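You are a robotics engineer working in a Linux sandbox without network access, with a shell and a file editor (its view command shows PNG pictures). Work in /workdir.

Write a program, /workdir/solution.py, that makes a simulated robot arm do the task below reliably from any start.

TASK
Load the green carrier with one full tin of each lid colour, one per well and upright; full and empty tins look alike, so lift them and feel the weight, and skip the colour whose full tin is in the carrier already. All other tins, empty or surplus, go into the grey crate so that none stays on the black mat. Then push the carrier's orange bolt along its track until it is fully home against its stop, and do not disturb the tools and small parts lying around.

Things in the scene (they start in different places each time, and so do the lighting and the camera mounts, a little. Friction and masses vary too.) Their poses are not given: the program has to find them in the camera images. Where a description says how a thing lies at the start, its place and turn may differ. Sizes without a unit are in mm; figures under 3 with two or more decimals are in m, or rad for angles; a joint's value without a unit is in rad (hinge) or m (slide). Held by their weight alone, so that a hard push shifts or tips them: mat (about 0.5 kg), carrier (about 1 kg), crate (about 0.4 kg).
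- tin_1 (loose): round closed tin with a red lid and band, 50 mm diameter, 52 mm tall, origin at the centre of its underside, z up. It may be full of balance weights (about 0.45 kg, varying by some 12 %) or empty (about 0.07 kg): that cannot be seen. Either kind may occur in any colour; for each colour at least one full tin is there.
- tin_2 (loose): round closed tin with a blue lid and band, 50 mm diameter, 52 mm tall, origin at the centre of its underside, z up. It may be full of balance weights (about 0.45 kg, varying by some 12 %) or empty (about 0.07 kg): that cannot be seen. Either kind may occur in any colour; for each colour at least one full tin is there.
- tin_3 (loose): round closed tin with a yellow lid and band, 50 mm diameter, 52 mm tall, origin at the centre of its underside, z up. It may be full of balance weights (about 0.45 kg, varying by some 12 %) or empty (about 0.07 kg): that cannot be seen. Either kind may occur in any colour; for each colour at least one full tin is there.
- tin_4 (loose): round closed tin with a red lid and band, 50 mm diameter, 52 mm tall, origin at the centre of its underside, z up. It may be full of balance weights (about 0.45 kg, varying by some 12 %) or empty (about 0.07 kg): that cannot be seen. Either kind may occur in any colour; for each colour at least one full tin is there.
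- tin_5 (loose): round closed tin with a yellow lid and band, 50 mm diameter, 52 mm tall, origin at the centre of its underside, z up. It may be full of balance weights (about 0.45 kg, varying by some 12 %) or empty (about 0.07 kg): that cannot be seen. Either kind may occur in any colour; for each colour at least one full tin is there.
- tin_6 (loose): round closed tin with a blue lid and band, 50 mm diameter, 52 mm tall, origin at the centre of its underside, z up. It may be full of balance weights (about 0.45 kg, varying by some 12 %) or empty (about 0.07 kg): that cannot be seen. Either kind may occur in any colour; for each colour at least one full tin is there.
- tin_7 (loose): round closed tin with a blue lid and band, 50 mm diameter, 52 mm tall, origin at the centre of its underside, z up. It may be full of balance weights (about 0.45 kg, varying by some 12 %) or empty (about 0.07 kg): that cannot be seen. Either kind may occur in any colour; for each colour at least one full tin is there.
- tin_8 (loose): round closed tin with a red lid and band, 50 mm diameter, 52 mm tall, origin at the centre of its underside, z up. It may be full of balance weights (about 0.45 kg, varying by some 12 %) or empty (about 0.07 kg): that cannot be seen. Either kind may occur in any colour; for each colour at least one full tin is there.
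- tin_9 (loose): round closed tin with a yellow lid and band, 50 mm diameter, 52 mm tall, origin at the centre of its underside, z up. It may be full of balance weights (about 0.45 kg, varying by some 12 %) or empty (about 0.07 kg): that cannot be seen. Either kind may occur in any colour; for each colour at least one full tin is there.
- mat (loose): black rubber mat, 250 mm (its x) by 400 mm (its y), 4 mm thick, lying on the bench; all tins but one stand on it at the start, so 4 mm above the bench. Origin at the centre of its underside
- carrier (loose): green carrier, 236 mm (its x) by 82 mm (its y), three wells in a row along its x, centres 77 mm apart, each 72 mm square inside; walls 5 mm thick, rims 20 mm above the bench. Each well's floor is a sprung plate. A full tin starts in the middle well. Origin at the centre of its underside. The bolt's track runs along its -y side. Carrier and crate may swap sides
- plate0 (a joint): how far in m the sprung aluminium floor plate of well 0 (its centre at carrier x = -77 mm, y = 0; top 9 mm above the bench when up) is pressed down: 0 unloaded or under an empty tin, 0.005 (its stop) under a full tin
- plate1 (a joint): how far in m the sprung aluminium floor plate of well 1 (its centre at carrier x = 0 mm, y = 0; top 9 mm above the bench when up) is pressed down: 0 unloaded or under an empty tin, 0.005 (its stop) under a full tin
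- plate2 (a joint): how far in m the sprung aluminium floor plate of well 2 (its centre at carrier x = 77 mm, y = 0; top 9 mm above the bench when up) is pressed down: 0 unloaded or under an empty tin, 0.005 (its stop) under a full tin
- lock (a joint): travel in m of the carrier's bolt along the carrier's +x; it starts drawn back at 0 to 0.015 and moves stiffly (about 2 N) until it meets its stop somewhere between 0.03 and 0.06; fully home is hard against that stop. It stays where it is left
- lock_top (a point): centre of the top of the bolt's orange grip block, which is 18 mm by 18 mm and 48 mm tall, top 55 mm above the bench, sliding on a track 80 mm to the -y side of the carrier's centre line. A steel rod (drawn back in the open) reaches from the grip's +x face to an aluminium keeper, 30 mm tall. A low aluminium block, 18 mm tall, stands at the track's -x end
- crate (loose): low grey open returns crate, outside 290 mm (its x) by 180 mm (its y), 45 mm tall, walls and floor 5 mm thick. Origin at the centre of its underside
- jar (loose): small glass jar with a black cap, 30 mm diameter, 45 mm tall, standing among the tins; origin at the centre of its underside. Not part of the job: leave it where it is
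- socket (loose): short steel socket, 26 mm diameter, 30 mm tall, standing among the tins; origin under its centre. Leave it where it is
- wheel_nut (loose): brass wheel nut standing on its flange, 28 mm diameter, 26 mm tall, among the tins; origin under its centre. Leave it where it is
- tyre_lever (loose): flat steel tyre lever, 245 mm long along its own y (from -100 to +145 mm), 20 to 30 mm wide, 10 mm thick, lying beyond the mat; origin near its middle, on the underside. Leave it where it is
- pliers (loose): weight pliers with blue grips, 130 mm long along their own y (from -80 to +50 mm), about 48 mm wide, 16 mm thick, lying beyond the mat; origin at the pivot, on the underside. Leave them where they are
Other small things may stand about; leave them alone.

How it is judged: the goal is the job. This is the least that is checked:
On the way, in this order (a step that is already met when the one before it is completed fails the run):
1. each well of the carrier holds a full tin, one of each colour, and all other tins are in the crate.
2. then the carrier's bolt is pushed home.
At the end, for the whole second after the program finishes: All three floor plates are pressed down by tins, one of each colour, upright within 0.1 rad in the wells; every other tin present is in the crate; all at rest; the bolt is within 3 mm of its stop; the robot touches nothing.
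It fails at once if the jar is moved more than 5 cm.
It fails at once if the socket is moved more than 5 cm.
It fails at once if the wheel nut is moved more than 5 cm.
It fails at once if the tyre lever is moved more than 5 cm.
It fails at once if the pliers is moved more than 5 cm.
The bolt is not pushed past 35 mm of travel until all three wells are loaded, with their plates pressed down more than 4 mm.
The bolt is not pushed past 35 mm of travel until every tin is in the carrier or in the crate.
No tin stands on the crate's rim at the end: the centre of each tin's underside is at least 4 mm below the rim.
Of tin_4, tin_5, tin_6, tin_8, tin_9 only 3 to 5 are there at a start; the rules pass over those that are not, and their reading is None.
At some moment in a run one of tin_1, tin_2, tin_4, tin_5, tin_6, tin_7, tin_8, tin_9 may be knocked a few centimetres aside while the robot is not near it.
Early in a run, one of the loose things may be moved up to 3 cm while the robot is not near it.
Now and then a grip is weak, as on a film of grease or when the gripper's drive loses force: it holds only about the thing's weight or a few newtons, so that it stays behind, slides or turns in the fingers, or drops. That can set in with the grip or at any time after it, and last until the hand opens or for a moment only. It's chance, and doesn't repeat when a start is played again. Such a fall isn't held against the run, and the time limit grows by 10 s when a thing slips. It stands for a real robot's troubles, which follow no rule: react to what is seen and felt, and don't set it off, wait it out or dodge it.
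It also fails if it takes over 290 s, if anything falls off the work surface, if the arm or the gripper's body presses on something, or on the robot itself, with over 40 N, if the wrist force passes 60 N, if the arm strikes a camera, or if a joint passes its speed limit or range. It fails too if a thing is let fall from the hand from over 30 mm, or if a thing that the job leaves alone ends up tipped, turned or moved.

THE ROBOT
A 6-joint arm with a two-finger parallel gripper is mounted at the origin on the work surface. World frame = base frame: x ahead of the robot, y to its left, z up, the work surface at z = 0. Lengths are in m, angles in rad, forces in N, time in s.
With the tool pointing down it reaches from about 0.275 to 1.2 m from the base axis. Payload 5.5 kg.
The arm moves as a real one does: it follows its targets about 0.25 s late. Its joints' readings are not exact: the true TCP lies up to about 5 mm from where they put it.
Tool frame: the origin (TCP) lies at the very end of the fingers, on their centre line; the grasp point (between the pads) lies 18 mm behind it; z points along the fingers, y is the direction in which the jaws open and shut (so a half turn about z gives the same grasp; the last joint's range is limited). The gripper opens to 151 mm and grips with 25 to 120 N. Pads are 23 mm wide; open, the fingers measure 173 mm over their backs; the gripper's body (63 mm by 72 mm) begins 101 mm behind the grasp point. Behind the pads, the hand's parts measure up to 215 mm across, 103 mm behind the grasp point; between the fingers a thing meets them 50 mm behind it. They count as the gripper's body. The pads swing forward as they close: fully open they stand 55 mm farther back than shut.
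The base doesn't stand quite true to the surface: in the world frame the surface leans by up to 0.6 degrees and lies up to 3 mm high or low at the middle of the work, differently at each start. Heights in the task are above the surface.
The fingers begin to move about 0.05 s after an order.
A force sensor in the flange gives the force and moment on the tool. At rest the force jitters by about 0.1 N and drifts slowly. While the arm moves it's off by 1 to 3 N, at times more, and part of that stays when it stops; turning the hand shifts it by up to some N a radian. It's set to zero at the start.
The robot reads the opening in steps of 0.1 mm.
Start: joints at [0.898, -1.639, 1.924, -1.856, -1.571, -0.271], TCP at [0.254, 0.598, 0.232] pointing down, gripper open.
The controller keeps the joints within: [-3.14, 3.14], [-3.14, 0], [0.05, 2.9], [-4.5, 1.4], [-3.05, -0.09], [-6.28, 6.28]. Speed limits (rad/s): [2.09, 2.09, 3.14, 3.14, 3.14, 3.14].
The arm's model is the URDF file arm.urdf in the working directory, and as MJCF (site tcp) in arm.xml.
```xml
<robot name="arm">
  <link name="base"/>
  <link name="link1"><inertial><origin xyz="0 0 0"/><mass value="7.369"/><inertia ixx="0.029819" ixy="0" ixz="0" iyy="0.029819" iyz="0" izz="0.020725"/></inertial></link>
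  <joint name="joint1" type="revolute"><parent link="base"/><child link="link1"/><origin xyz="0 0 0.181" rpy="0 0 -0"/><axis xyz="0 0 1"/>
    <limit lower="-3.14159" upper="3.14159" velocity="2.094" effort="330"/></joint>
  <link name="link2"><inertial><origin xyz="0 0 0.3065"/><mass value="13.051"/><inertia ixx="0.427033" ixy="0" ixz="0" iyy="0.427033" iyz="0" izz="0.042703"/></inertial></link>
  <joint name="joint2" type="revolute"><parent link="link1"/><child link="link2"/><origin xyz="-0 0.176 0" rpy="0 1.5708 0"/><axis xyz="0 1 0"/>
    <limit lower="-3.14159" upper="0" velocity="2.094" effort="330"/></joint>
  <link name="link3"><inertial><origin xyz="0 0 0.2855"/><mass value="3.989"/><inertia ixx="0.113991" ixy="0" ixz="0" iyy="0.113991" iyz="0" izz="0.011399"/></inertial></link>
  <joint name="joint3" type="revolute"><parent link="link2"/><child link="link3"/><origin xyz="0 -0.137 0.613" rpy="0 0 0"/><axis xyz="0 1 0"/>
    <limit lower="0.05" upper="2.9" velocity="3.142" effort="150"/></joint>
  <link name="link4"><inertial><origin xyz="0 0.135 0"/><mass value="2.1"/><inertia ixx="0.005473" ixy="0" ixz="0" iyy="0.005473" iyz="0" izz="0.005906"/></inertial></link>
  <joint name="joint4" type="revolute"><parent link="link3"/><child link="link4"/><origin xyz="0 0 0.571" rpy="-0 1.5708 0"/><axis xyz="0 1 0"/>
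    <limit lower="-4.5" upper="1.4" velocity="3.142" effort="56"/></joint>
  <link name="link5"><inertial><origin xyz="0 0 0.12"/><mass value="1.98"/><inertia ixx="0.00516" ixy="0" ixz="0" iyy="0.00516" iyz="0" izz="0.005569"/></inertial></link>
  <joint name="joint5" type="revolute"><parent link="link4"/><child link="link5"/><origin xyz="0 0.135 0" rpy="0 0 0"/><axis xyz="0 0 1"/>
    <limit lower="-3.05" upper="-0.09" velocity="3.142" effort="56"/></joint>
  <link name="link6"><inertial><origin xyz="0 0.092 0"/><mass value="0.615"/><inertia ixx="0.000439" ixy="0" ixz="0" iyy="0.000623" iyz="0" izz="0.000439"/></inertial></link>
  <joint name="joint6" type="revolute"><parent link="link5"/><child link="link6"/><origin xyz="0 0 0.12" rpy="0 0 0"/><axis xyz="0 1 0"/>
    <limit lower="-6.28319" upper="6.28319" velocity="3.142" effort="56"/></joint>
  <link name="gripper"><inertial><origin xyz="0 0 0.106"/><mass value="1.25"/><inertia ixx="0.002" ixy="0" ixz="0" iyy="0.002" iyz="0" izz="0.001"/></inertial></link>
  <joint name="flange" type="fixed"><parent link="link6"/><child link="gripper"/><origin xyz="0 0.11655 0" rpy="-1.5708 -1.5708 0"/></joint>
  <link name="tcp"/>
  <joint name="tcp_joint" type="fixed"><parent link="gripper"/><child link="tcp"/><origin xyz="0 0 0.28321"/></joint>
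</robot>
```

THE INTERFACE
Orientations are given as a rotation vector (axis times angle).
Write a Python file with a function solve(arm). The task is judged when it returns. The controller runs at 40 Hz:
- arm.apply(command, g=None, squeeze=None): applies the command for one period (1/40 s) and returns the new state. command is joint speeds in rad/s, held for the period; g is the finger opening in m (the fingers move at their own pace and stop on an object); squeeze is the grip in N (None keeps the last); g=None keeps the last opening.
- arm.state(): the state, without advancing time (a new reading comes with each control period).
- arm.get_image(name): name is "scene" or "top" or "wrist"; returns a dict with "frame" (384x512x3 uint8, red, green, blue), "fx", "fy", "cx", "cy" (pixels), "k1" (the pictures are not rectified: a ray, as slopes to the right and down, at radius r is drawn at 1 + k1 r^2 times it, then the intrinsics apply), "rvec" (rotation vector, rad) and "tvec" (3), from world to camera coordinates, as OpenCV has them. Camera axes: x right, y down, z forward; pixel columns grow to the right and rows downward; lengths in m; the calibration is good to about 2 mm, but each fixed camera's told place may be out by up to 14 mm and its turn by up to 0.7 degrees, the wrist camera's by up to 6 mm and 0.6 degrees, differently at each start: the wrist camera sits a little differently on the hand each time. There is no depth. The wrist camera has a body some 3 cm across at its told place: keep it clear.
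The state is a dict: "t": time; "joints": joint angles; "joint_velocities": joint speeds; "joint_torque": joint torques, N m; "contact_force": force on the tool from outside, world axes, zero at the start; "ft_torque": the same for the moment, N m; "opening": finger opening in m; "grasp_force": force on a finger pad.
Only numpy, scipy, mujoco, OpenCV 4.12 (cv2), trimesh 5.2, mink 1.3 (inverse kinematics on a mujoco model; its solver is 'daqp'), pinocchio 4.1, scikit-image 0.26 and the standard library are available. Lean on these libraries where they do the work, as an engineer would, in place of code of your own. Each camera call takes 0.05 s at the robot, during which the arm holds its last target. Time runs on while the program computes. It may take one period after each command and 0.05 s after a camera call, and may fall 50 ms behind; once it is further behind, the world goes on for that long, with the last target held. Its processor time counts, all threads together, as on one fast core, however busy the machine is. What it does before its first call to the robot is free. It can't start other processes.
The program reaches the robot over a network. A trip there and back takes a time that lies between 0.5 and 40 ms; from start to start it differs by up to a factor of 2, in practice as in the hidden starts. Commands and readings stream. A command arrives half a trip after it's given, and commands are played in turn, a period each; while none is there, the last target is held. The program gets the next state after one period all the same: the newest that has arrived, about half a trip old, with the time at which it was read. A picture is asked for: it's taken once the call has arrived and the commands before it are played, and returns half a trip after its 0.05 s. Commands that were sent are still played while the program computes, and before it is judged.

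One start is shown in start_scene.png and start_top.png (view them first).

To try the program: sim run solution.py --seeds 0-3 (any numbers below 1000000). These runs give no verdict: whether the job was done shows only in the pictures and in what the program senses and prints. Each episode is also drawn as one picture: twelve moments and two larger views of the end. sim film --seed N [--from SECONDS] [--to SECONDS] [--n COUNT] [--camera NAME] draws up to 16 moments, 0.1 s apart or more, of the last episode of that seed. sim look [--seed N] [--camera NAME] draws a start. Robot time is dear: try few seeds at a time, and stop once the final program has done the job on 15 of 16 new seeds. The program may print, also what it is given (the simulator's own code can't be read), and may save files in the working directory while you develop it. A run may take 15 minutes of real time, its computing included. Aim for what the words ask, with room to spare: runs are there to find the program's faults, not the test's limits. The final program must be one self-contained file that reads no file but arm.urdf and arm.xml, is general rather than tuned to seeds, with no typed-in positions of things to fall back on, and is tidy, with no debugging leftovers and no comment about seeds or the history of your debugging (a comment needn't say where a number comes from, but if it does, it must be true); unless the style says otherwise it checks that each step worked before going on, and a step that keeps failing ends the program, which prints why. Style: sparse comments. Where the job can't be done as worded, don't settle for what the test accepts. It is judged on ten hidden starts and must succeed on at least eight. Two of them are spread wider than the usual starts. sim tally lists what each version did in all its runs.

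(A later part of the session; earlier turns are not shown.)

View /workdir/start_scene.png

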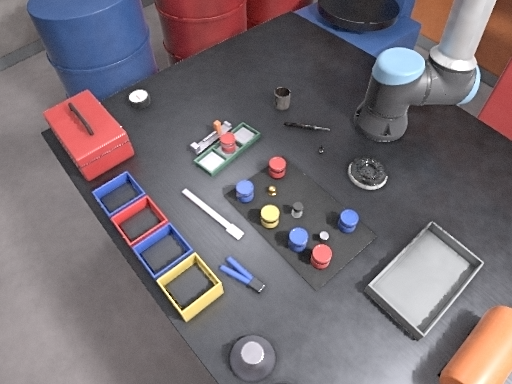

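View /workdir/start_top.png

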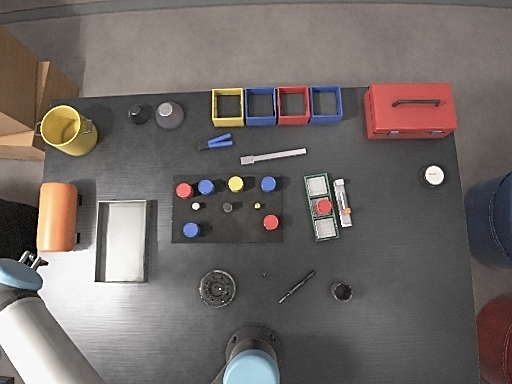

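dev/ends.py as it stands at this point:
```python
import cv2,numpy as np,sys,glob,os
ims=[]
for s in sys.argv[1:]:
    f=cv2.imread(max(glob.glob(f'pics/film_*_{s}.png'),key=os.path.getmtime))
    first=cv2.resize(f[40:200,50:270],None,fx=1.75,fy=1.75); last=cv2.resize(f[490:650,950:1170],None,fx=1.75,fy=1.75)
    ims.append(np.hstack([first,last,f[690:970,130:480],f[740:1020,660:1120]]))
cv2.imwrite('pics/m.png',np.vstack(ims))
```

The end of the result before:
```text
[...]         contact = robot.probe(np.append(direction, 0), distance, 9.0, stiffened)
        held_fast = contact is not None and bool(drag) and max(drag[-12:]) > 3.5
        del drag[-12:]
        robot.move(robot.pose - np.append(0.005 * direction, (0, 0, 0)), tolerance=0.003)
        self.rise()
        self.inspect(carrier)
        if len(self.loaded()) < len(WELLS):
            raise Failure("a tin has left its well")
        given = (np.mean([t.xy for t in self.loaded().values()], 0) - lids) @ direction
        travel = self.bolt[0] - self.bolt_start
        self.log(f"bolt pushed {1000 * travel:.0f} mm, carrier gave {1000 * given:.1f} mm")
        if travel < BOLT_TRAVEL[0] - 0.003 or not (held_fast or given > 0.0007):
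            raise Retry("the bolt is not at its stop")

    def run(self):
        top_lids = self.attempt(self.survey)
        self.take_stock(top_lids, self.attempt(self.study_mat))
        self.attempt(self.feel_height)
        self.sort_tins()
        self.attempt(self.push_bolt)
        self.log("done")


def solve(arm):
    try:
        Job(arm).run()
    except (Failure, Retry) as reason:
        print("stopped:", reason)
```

```bash
cd /workdir && sim film --seed 208 --from 4 --to 106 --n 16 --camera wrist; python - <<'E'
import cv2,numpy as np
f=cv2.imread('pics/part_15_208.png')
t=[cv2.resize(f[r*225+90:r*225+145,c*300+105:c*300+185],None,fx=5,fy=5,interpolation=cv2.INTER_CUBIC) for r in range(4) for c in range(4)]
cv2.imwrite('pics/z.png',np.vstack([np.hstack(t[i*4:i*4+4]) for i in range(4)]))
E
```

View /workdir/pics/z.png

View /workdir/pics/part_16_208.png

```text
picture: /workdir/pics/part_16_208.png
```

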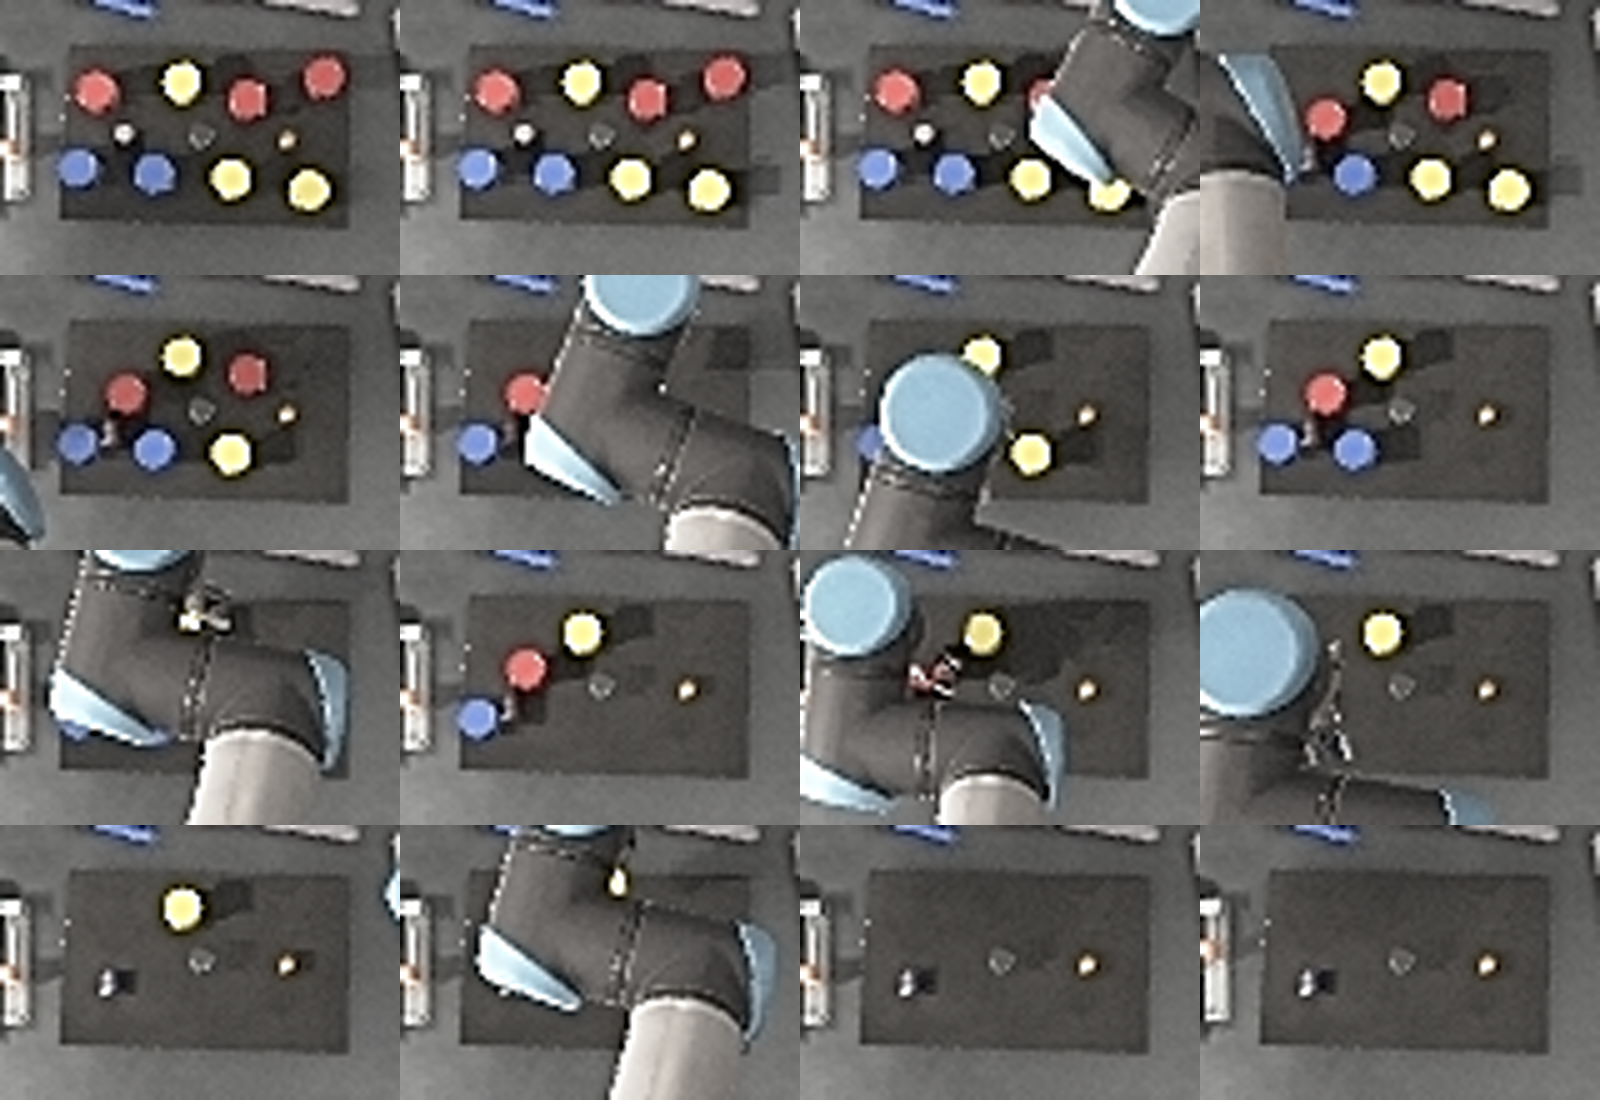

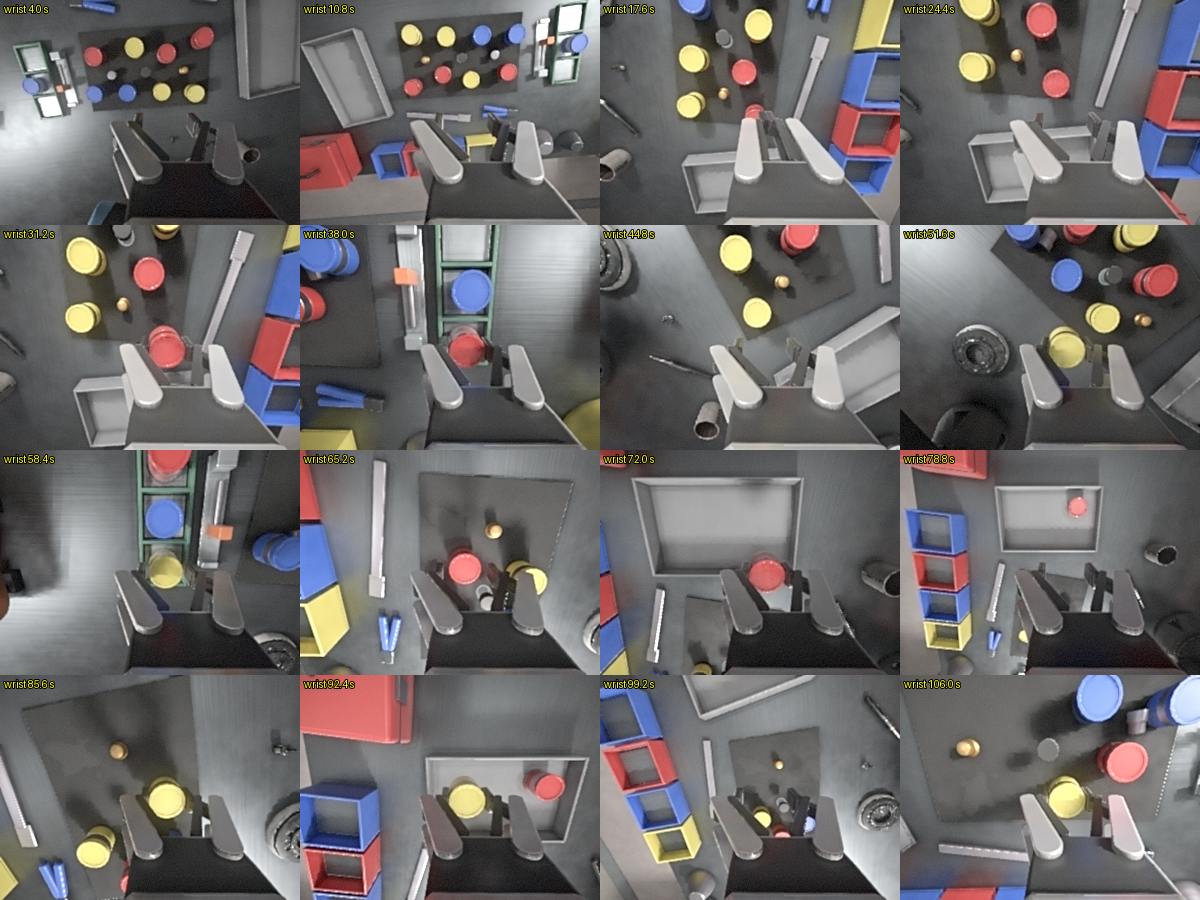

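```bash
cd /workdir && sim film --seed 208 --from 27 --to 38.25 --n 16 --camera scene; python - <<'E'
import cv2,numpy as np
f=cv2.imread('pics/part_17_208.png')
t=[]
for r in range(4):
  for c in range(4):
    a=cv2.resize(f[r*225+60:r*225+170,c*300+100:c*300+233],None,fx=3,fy=3,interpolation=cv2.INTER_CUBIC)
    a[:14,:80]=f[r*225:r*225+14,c*300:c*300+80]; t.append(a)
cv2.imwrite('pics/z.png',np.vstack([np.hstack(t[i*4:i*4+4]) for i in range(4)]))
E
```

View /workdir/pics/z.png

```text
picture: /workdir/pics/part_17_208.png
```

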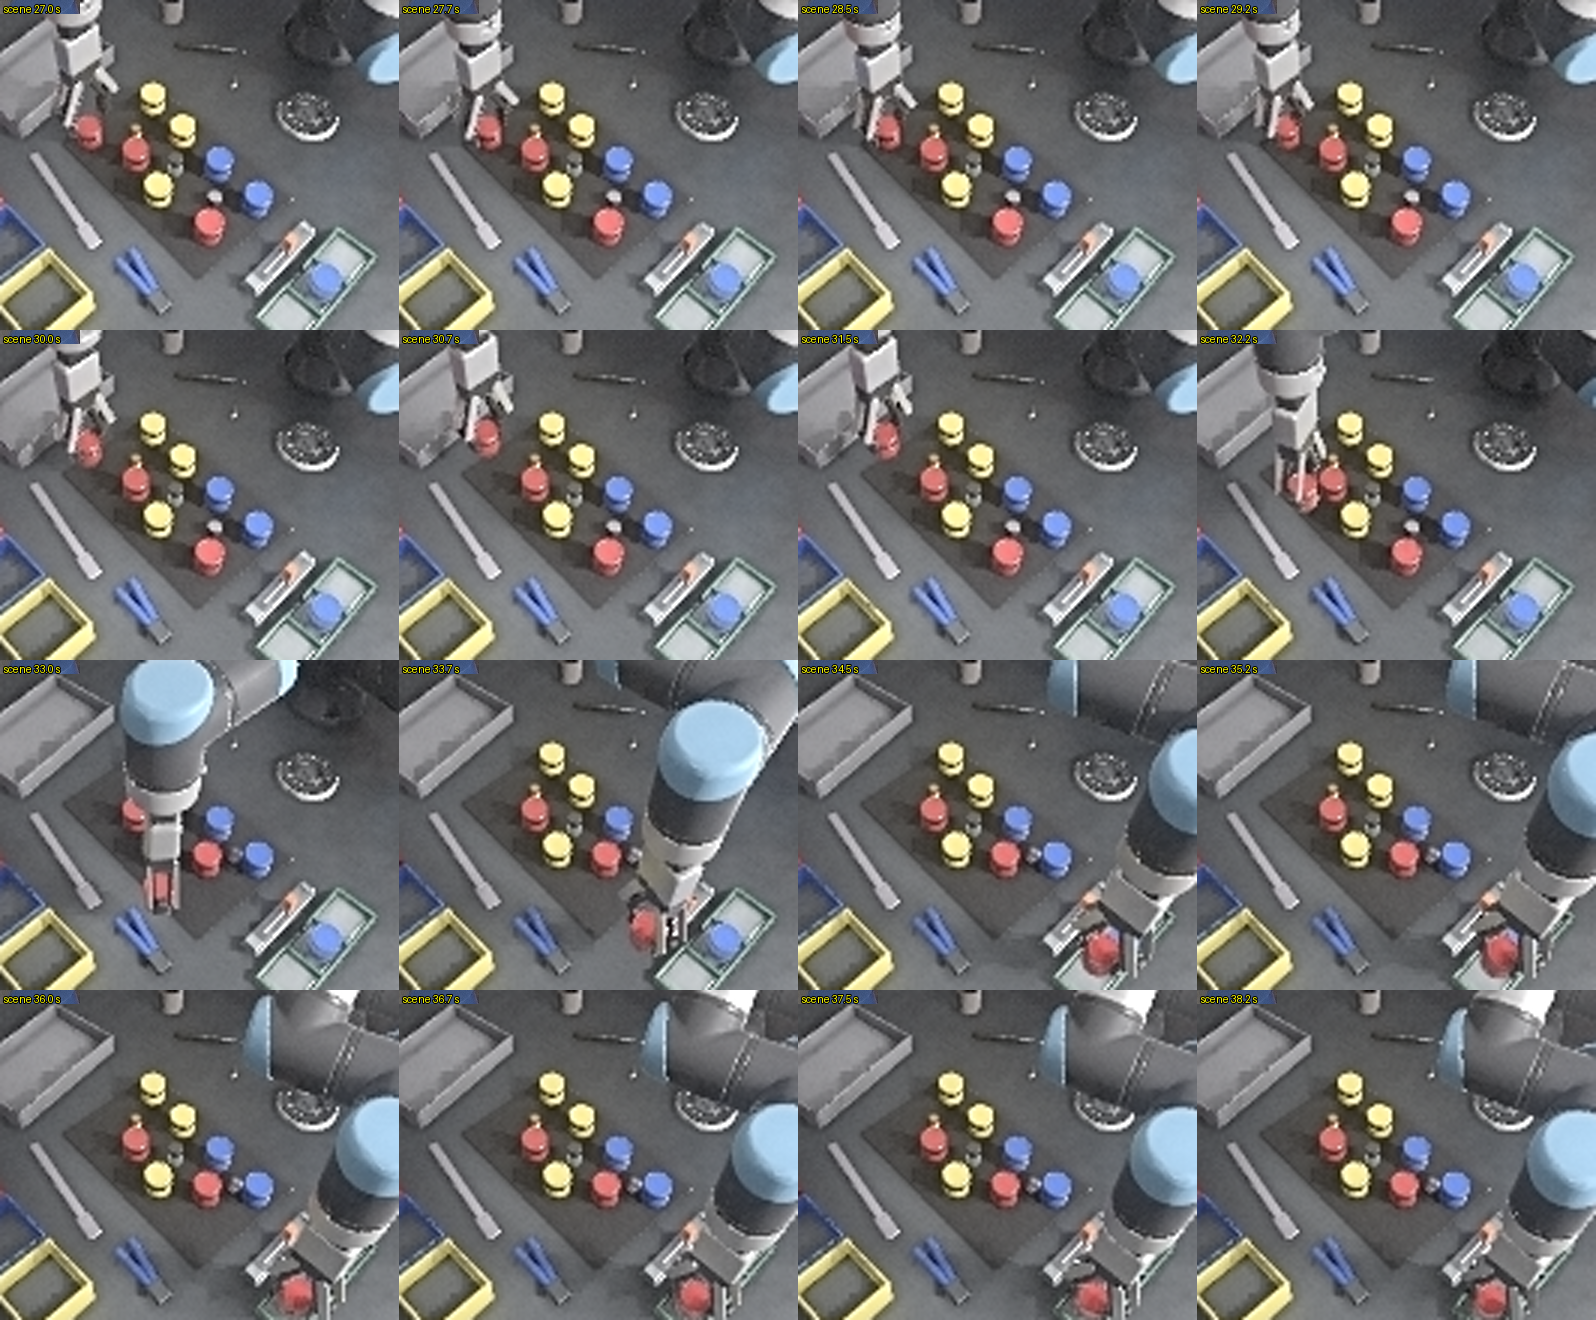

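```bash
cd /workdir && sim film --seed 208 --from 31.8 --to 33.3 --n 16 --camera scene; python - <<'E'
import cv2,numpy as np
f=cv2.imread('pics/part_18_208.png')
t=[]
for r in range(4):
  for c in range(4):
    a=cv2.resize(f[r*225+60:r*225+170,c*300+100:c*300+233],None,fx=3,fy=3,interpolation=cv2.INTER_CUBIC)
    a[:14,:80]=f[r*225:r*225+14,c*300:c*300+80]; t.append(a)
cv2.imwrite('pics/z.png',np.vstack([np.hstack(t[i*4:i*4+4]) for i in range(4)]))
E
```

View /workdir/pics/z.png

```text
picture: /workdir/pics/part_18_208.png
```

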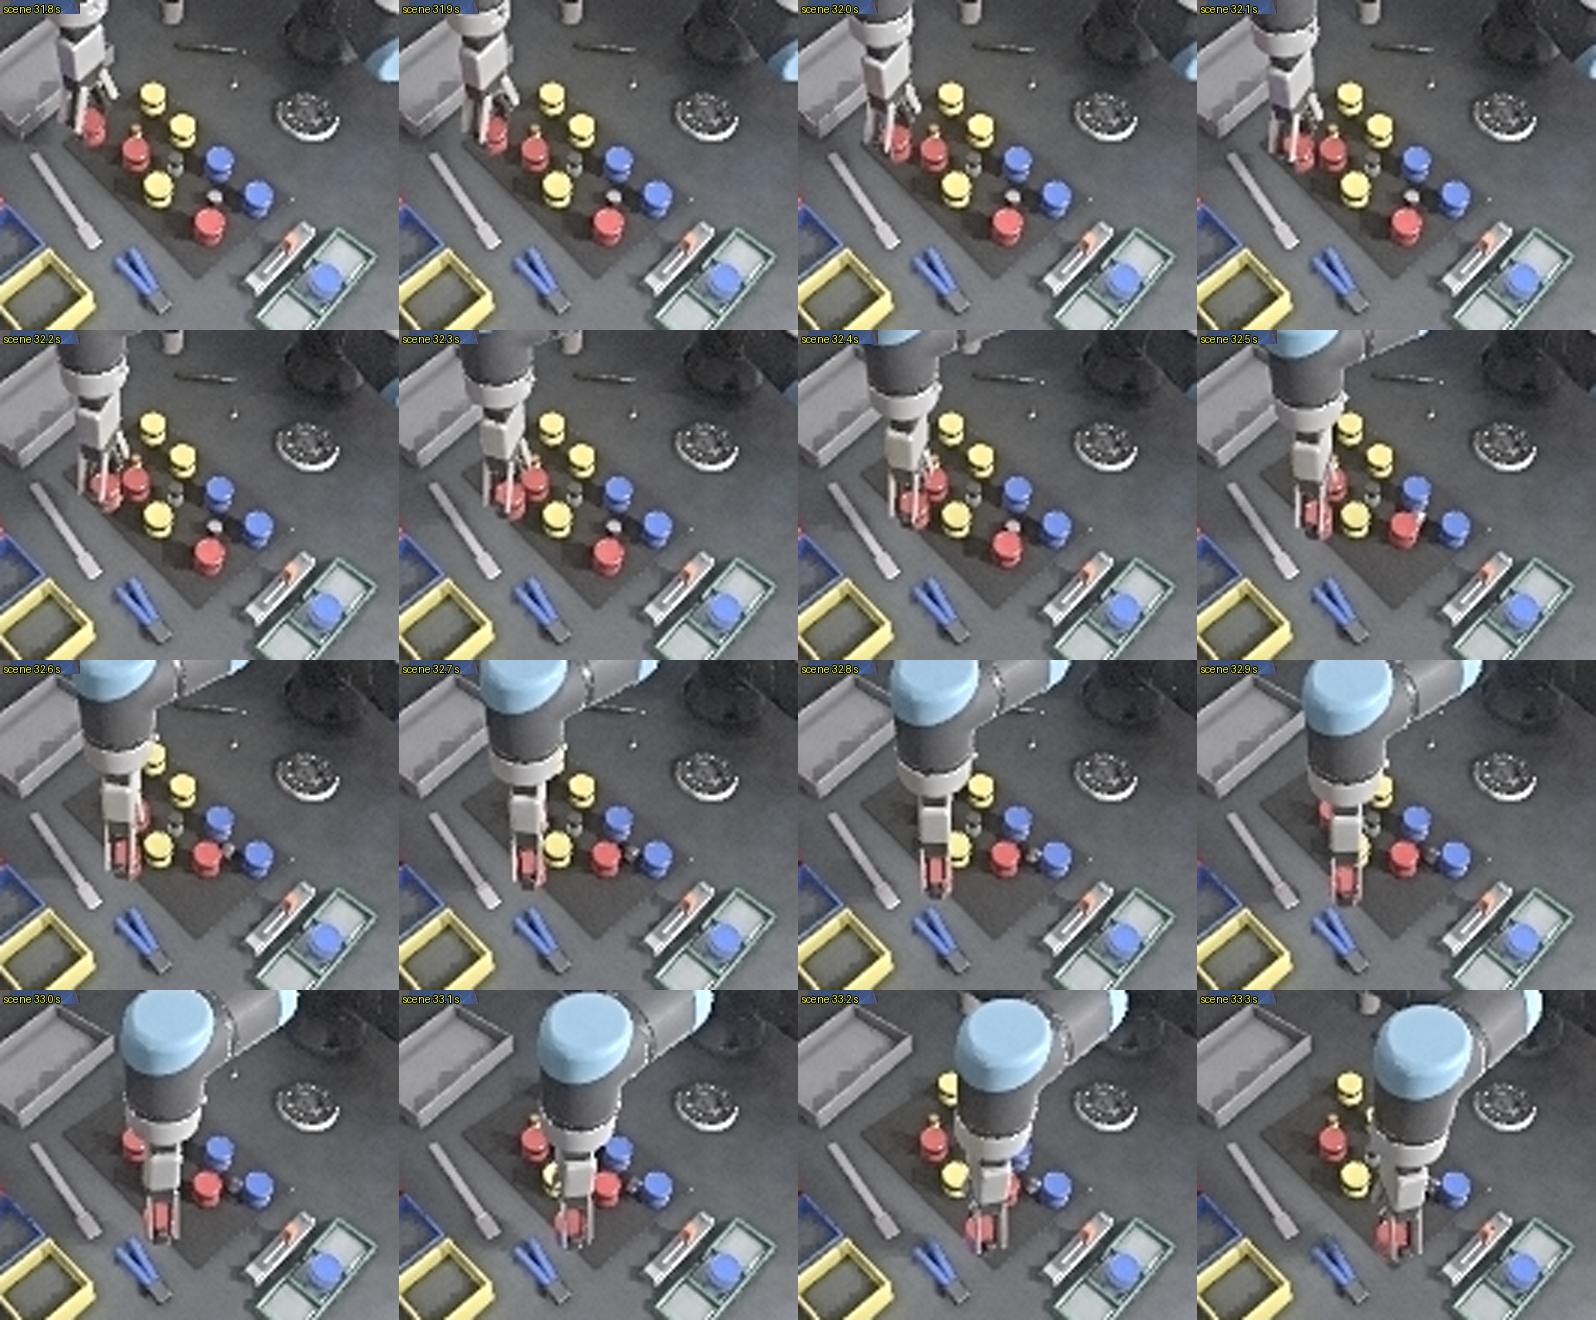

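```bash
cd /workdir && sim run solution.py --seeds 212-215 2>&1 | tail -120; python dev/ends.py 212 213 214 215
```

View /workdir/pics/m.png

```text
seed 212: ran (195.19 s, 2.86 s of it while the program computed)
  peaks (forces smoothed over 0.04 s; joint_speed as a share of its limit): {'wrist_N': 15.69, 'joint_speed': 0.64}
  printed:
      16.4 s  tins: {'red': 2, 'yellow': 3, 'blue': 3}; loaded already: ['red']
      32.1 s  blue tin weighs 4.7 N
      43.1 s  blue tin is in the carrier
      51.7 s  yellow tin weighs 5.0 N
      56.4 s  put back: the grip is slipping
      66.5 s  yellow tin weighs 1.3 N
      77.3 s  yellow tin is in the crate
      85.5 s  blue tin weighs 5.2 N
      96.6 s  blue tin is in the crate
     106.8 s  blue tin weighs 1.6 N
     118.0 s  blue tin is in the crate
     126.5 s  yellow tin weighs 4.6 N
     136.5 s  yellow tin is in the carrier
     144.5 s  red tin weighs 4.7 N
     156.6 s  red tin is in the crate
     164.6 s  yellow tin weighs 5.2 N
     174.5 s  yellow tin is in the crate
     193.7 s  bolt pushed 39 mm, carrier gave 1.6 mm
     193.7 s  done
seed 213: ran (204.12 s, 3.07 s of it while the program computed)
  peaks (forces smoothed over 0.04 s; joint_speed as a share of its limit): {'wrist_N': 12.12, 'joint_speed': 0.74}
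  printed:
      16.1 s  tins: {'red': 3, 'yellow': 3, 'blue': 3}; loaded already: ['red']
      31.4 s  yellow tin weighs 5.4 N
      42.5 s  yellow tin is in the carrier
      51.1 s  blue tin weighs 4.8 N
      61.8 s  blue tin is in the carrier
      70.2 s  blue tin weighs 5.1 N
      80.4 s  blue tin is in the crate
      88.4 s  blue tin weighs 1.2 N
      98.4 s  blue tin is in the crate
     105.5 s  the tin slipped out of the fingers
     115.9 s  red tin weighs 1.6 N
     126.5 s  red tin is in the crate
     135.2 s  yellow tin weighs 4.9 N
     145.8 s  yellow tin is in the crate
     154.4 s  yellow tin weighs 1.3 N
     165.2 s  yellow tin is in the crate
     173.5 s  red tin weighs 4.5 N
     183.7 s  red tin is in the crate
     202.7 s  bolt pushed 35 mm, carrier gave 1.4 mm
     202.7 s  done
seed 214: ran (160.02 s, 2.88 s of it while the program computed)
  peaks (forces smoothed over 0.04 s; joint_speed as a share of its limit): {'wrist_N': 17.13, 'joint_speed': 0.74}
  printed:
      15.8 s  tins: {'red': 1, 'yellow': 3, 'blue': 3}; loaded already: ['blue']
      30.9 s  yellow tin weighs 1.3 N
      40.4 s  yellow tin is in the crate
      48.3 s  red tin weighs 4.6 N
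      58.9 s  red tin is in the carrier
      67.1 s  blue tin weighs 4.5 N
      77.0 s  blue tin is in the crate
      85.2 s  yellow tin weighs 4.6 N
      94.9 s  yellow tin is in the carrier
     102.7 s  blue tin weighs 1.1 N
     113.7 s  blue tin is in the crate
     128.5 s  yellow tin weighs 4.5 N
     139.6 s  yellow tin is in the crate
     158.6 s  bolt pushed 38 mm, carrier gave 1.6 mm
     158.6 s  done
seed 215: ran (214.86 s, 3.27 s of it while the program computed)
  peaks (forces smoothed over 0.04 s; joint_speed as a share of its limit): {'wrist_N': 13.74, 'joint_speed': 0.75}
  printed:
      16.2 s  tins: {'red': 3, 'yellow': 3, 'blue': 3}; loaded already: ['blue']
      31.1 s  red tin weighs 5.1 N
      42.1 s  red tin is in the carrier
      50.5 s  blue tin weighs 4.1 N
      61.0 s  blue tin is in the crate
      70.7 s  yellow tin weighs 1.3 N
      80.7 s  yellow tin is in the crate
      88.9 s  red tin weighs 1.0 N
      95.2 s  put back: the grip is slipping
     105.1 s  red tin weighs 5.3 N
     115.4 s  red tin is in the crate
     117.7 s  the red tin is not where it was
     127.9 s  blue tin weighs 1.3 N
     138.4 s  blue tin is in the crate
     147.1 s  yellow tin weighs 4.6 N
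     156.8 s  yellow tin is in the carrier
     164.6 s  yellow tin weighs 4.8 N
     175.4 s  yellow tin is in the crate
     183.8 s  red tin weighs 1.0 N
     193.6 s  red tin is in the crate
     213.4 s  bolt pushed 45 mm, carrier gave 1.5 mm
     213.4 s  done
seed 212 drawn, picture: /workdir/pics/film_35_212.png
seed 213 drawn, picture: /workdir/pics/film_35_213.png
seed 214 drawn, picture: /workdir/pics/film_35_214.png
seed 215 drawn, picture: /workdir/pics/film_35_215.png
4 run
```

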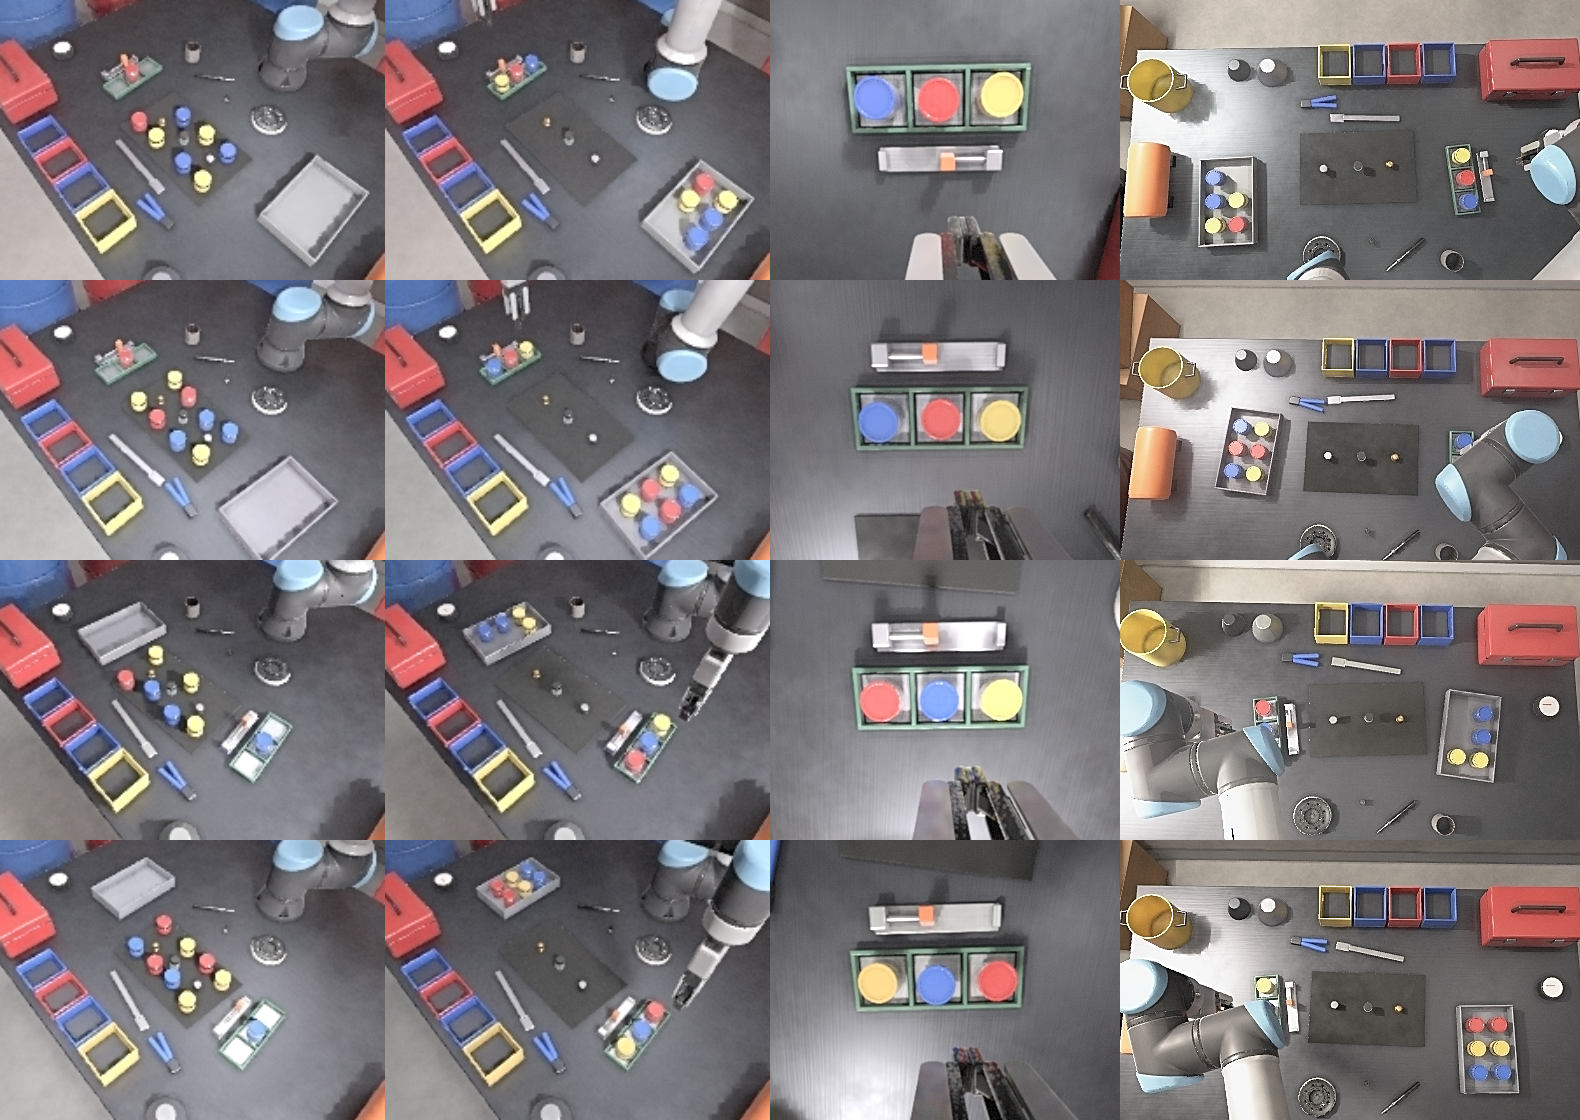

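```bash
cd /workdir && python - <<'E'
import cv2,numpy as np,glob,os
t=[]
for s in range(200,216):
    f=cv2.imread(max(glob.glob(f'pics/film_*_{s}.png'),key=os.path.getmtime))
    a=f[75:175,100:205]; b=f[450+75:450+175,900+100:900+205]
    a,b=[cv2.resize(x,None,fx=2.4,fy=2.4,interpolation=cv2.INTER_CUBIC) for x in (a,b)]
    m=np.hstack([a,b]); cv2.putText(m,str(s),(3,16),0,0.6,(0,255,255),2); t.append(m)
cv2.imwrite('pics/z.png',np.vstack([np.hstack(t[i*4:i*4+4]) for i in range(4)]))
E
sim tally | tail -30; md5sum solution.py; grep -n -i -E "seed|debug|DBG|open\(" solution.py
```

View /workdir/pics/z.png

```text
version 1, dev/p0.py: 1 runs, on seeds 0; peak wrist force 0 N, highest fall 0 mm, largest shift of a thing to be left alone 0 mm
version 2, dev/p1.py: 2 runs, on seeds 5-6; peak wrist force 1 N, highest fall 0 mm, largest shift of a thing to be left alone 0 mm
version 3, dev/wrap.py: 1 runs, on seeds 0; peak wrist force 62 N, highest fall 0 mm, largest shift of a thing to be left alone 0 mm
version 4, dev/wrap.py: 11 runs, on seeds 0-4,6,9; peak wrist force 20 N, highest fall 69 mm, largest shift of a thing to be left alone 56 mm
version 5, solution.py: 4 runs, on seeds 100-103; peak wrist force 19 N, highest fall 0 mm, largest shift of a thing to be left alone 0 mm
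version 6, solution.py as it stands: 16 runs, on seeds 200-215; peak wrist force 19 N, highest fall 45 mm, largest shift of a thing to be left alone 55 mm
110fe282208496a7aae7a9b553f09bdc  solution.py
```

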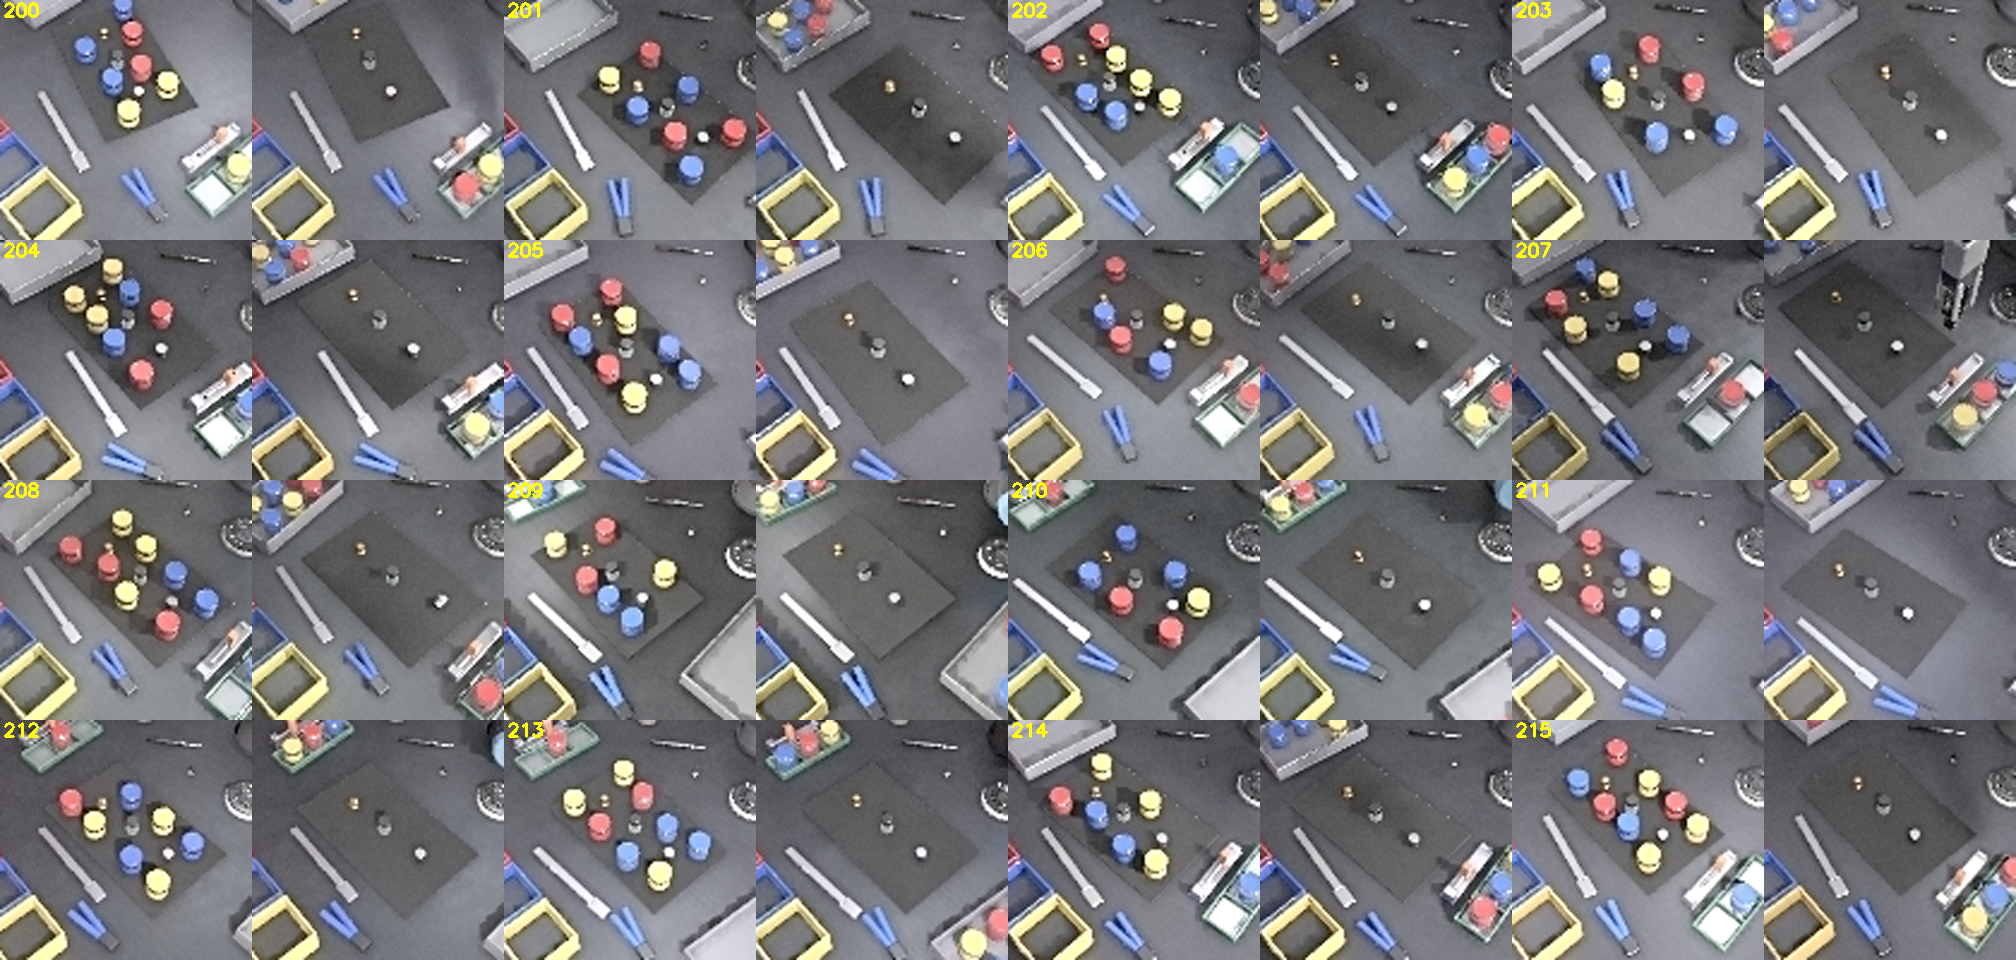

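```bash
cd /workdir && a=$(sim film --seed 213 --from 104.3 --to 106.4 --n 8 --camera wrist | awk '{print $2}'); b=$(sim film --seed 206 --from 65.2 --to 67.3 --n 8 --camera wrist | awk '{print $2}'); python - $a $b <<'E'
import cv2,sys,numpy as np
cv2.imwrite('pics/z.png',np.vstack([cv2.imread(p) for p in sys.argv[1:]]))
E
```

View /workdir/pics/z.png

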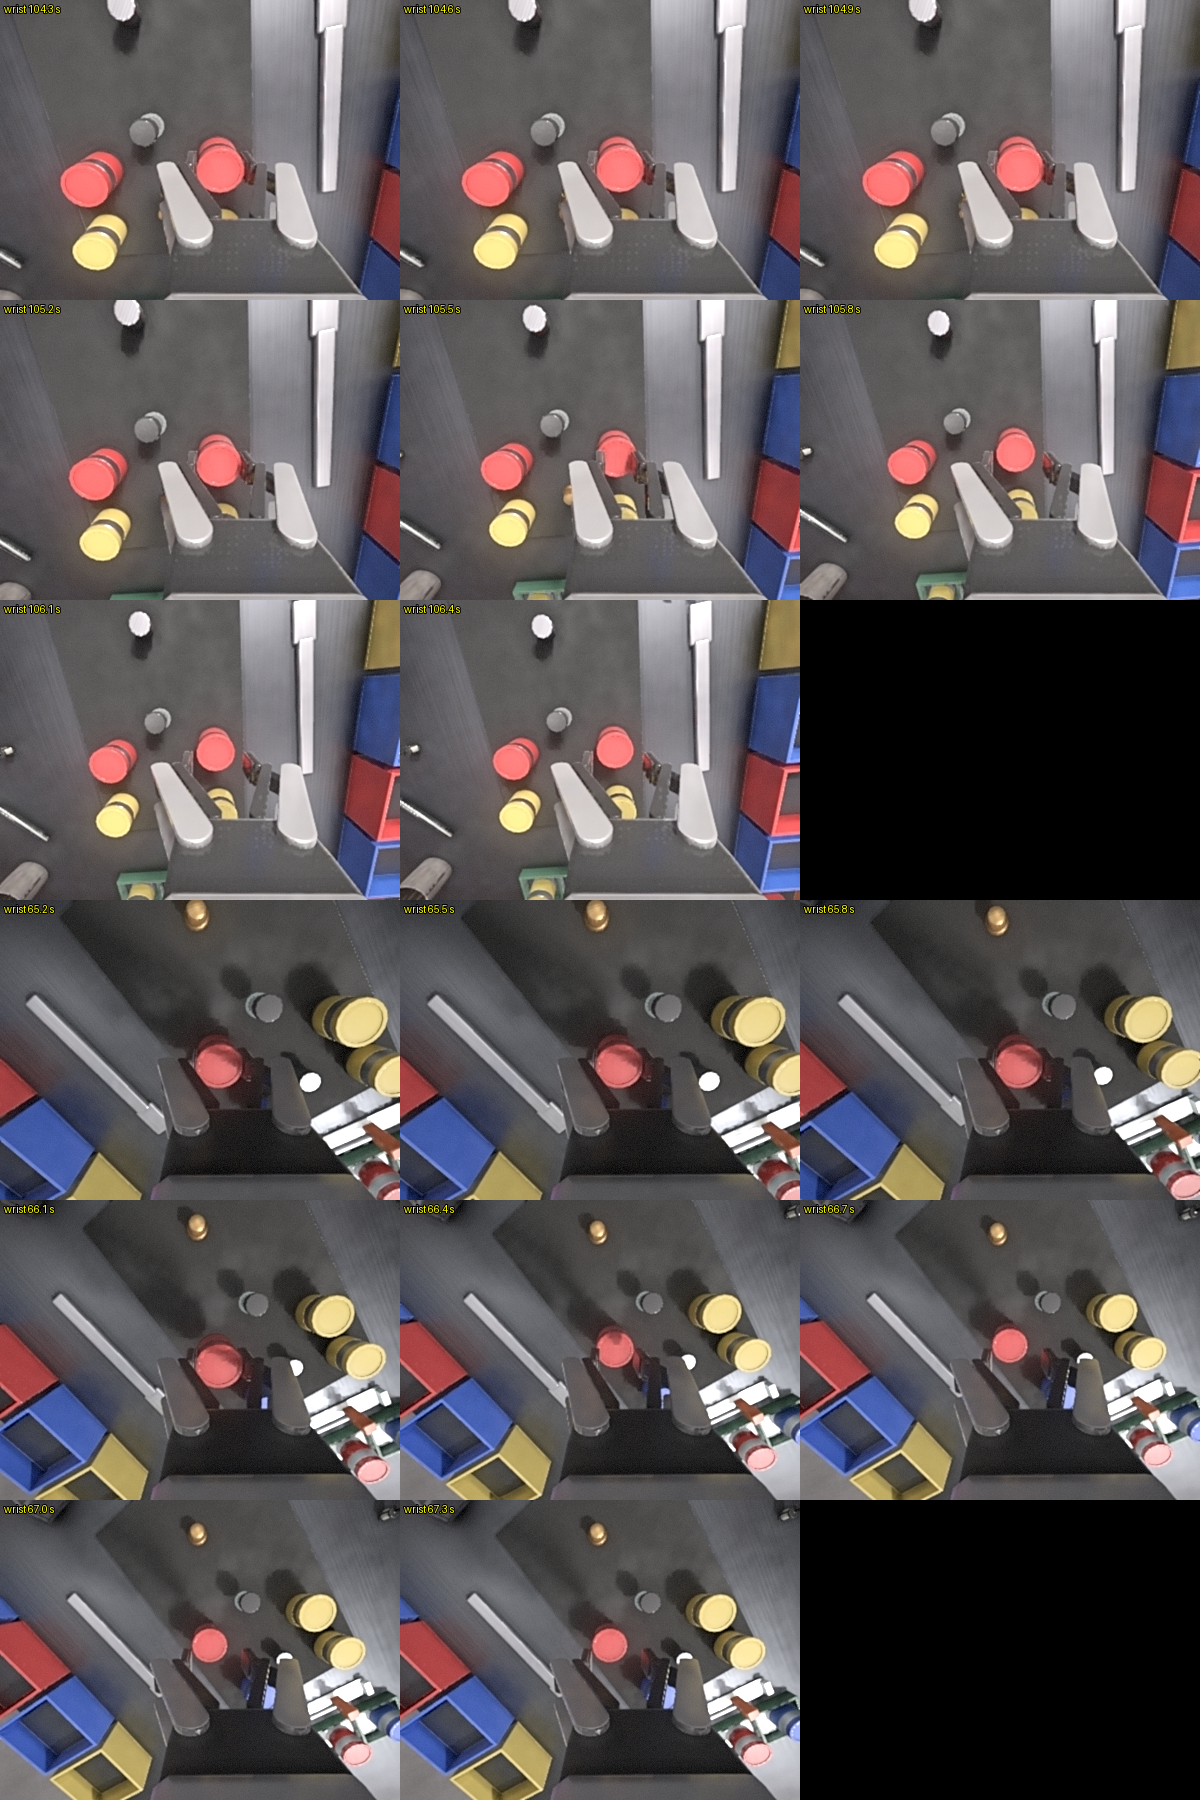

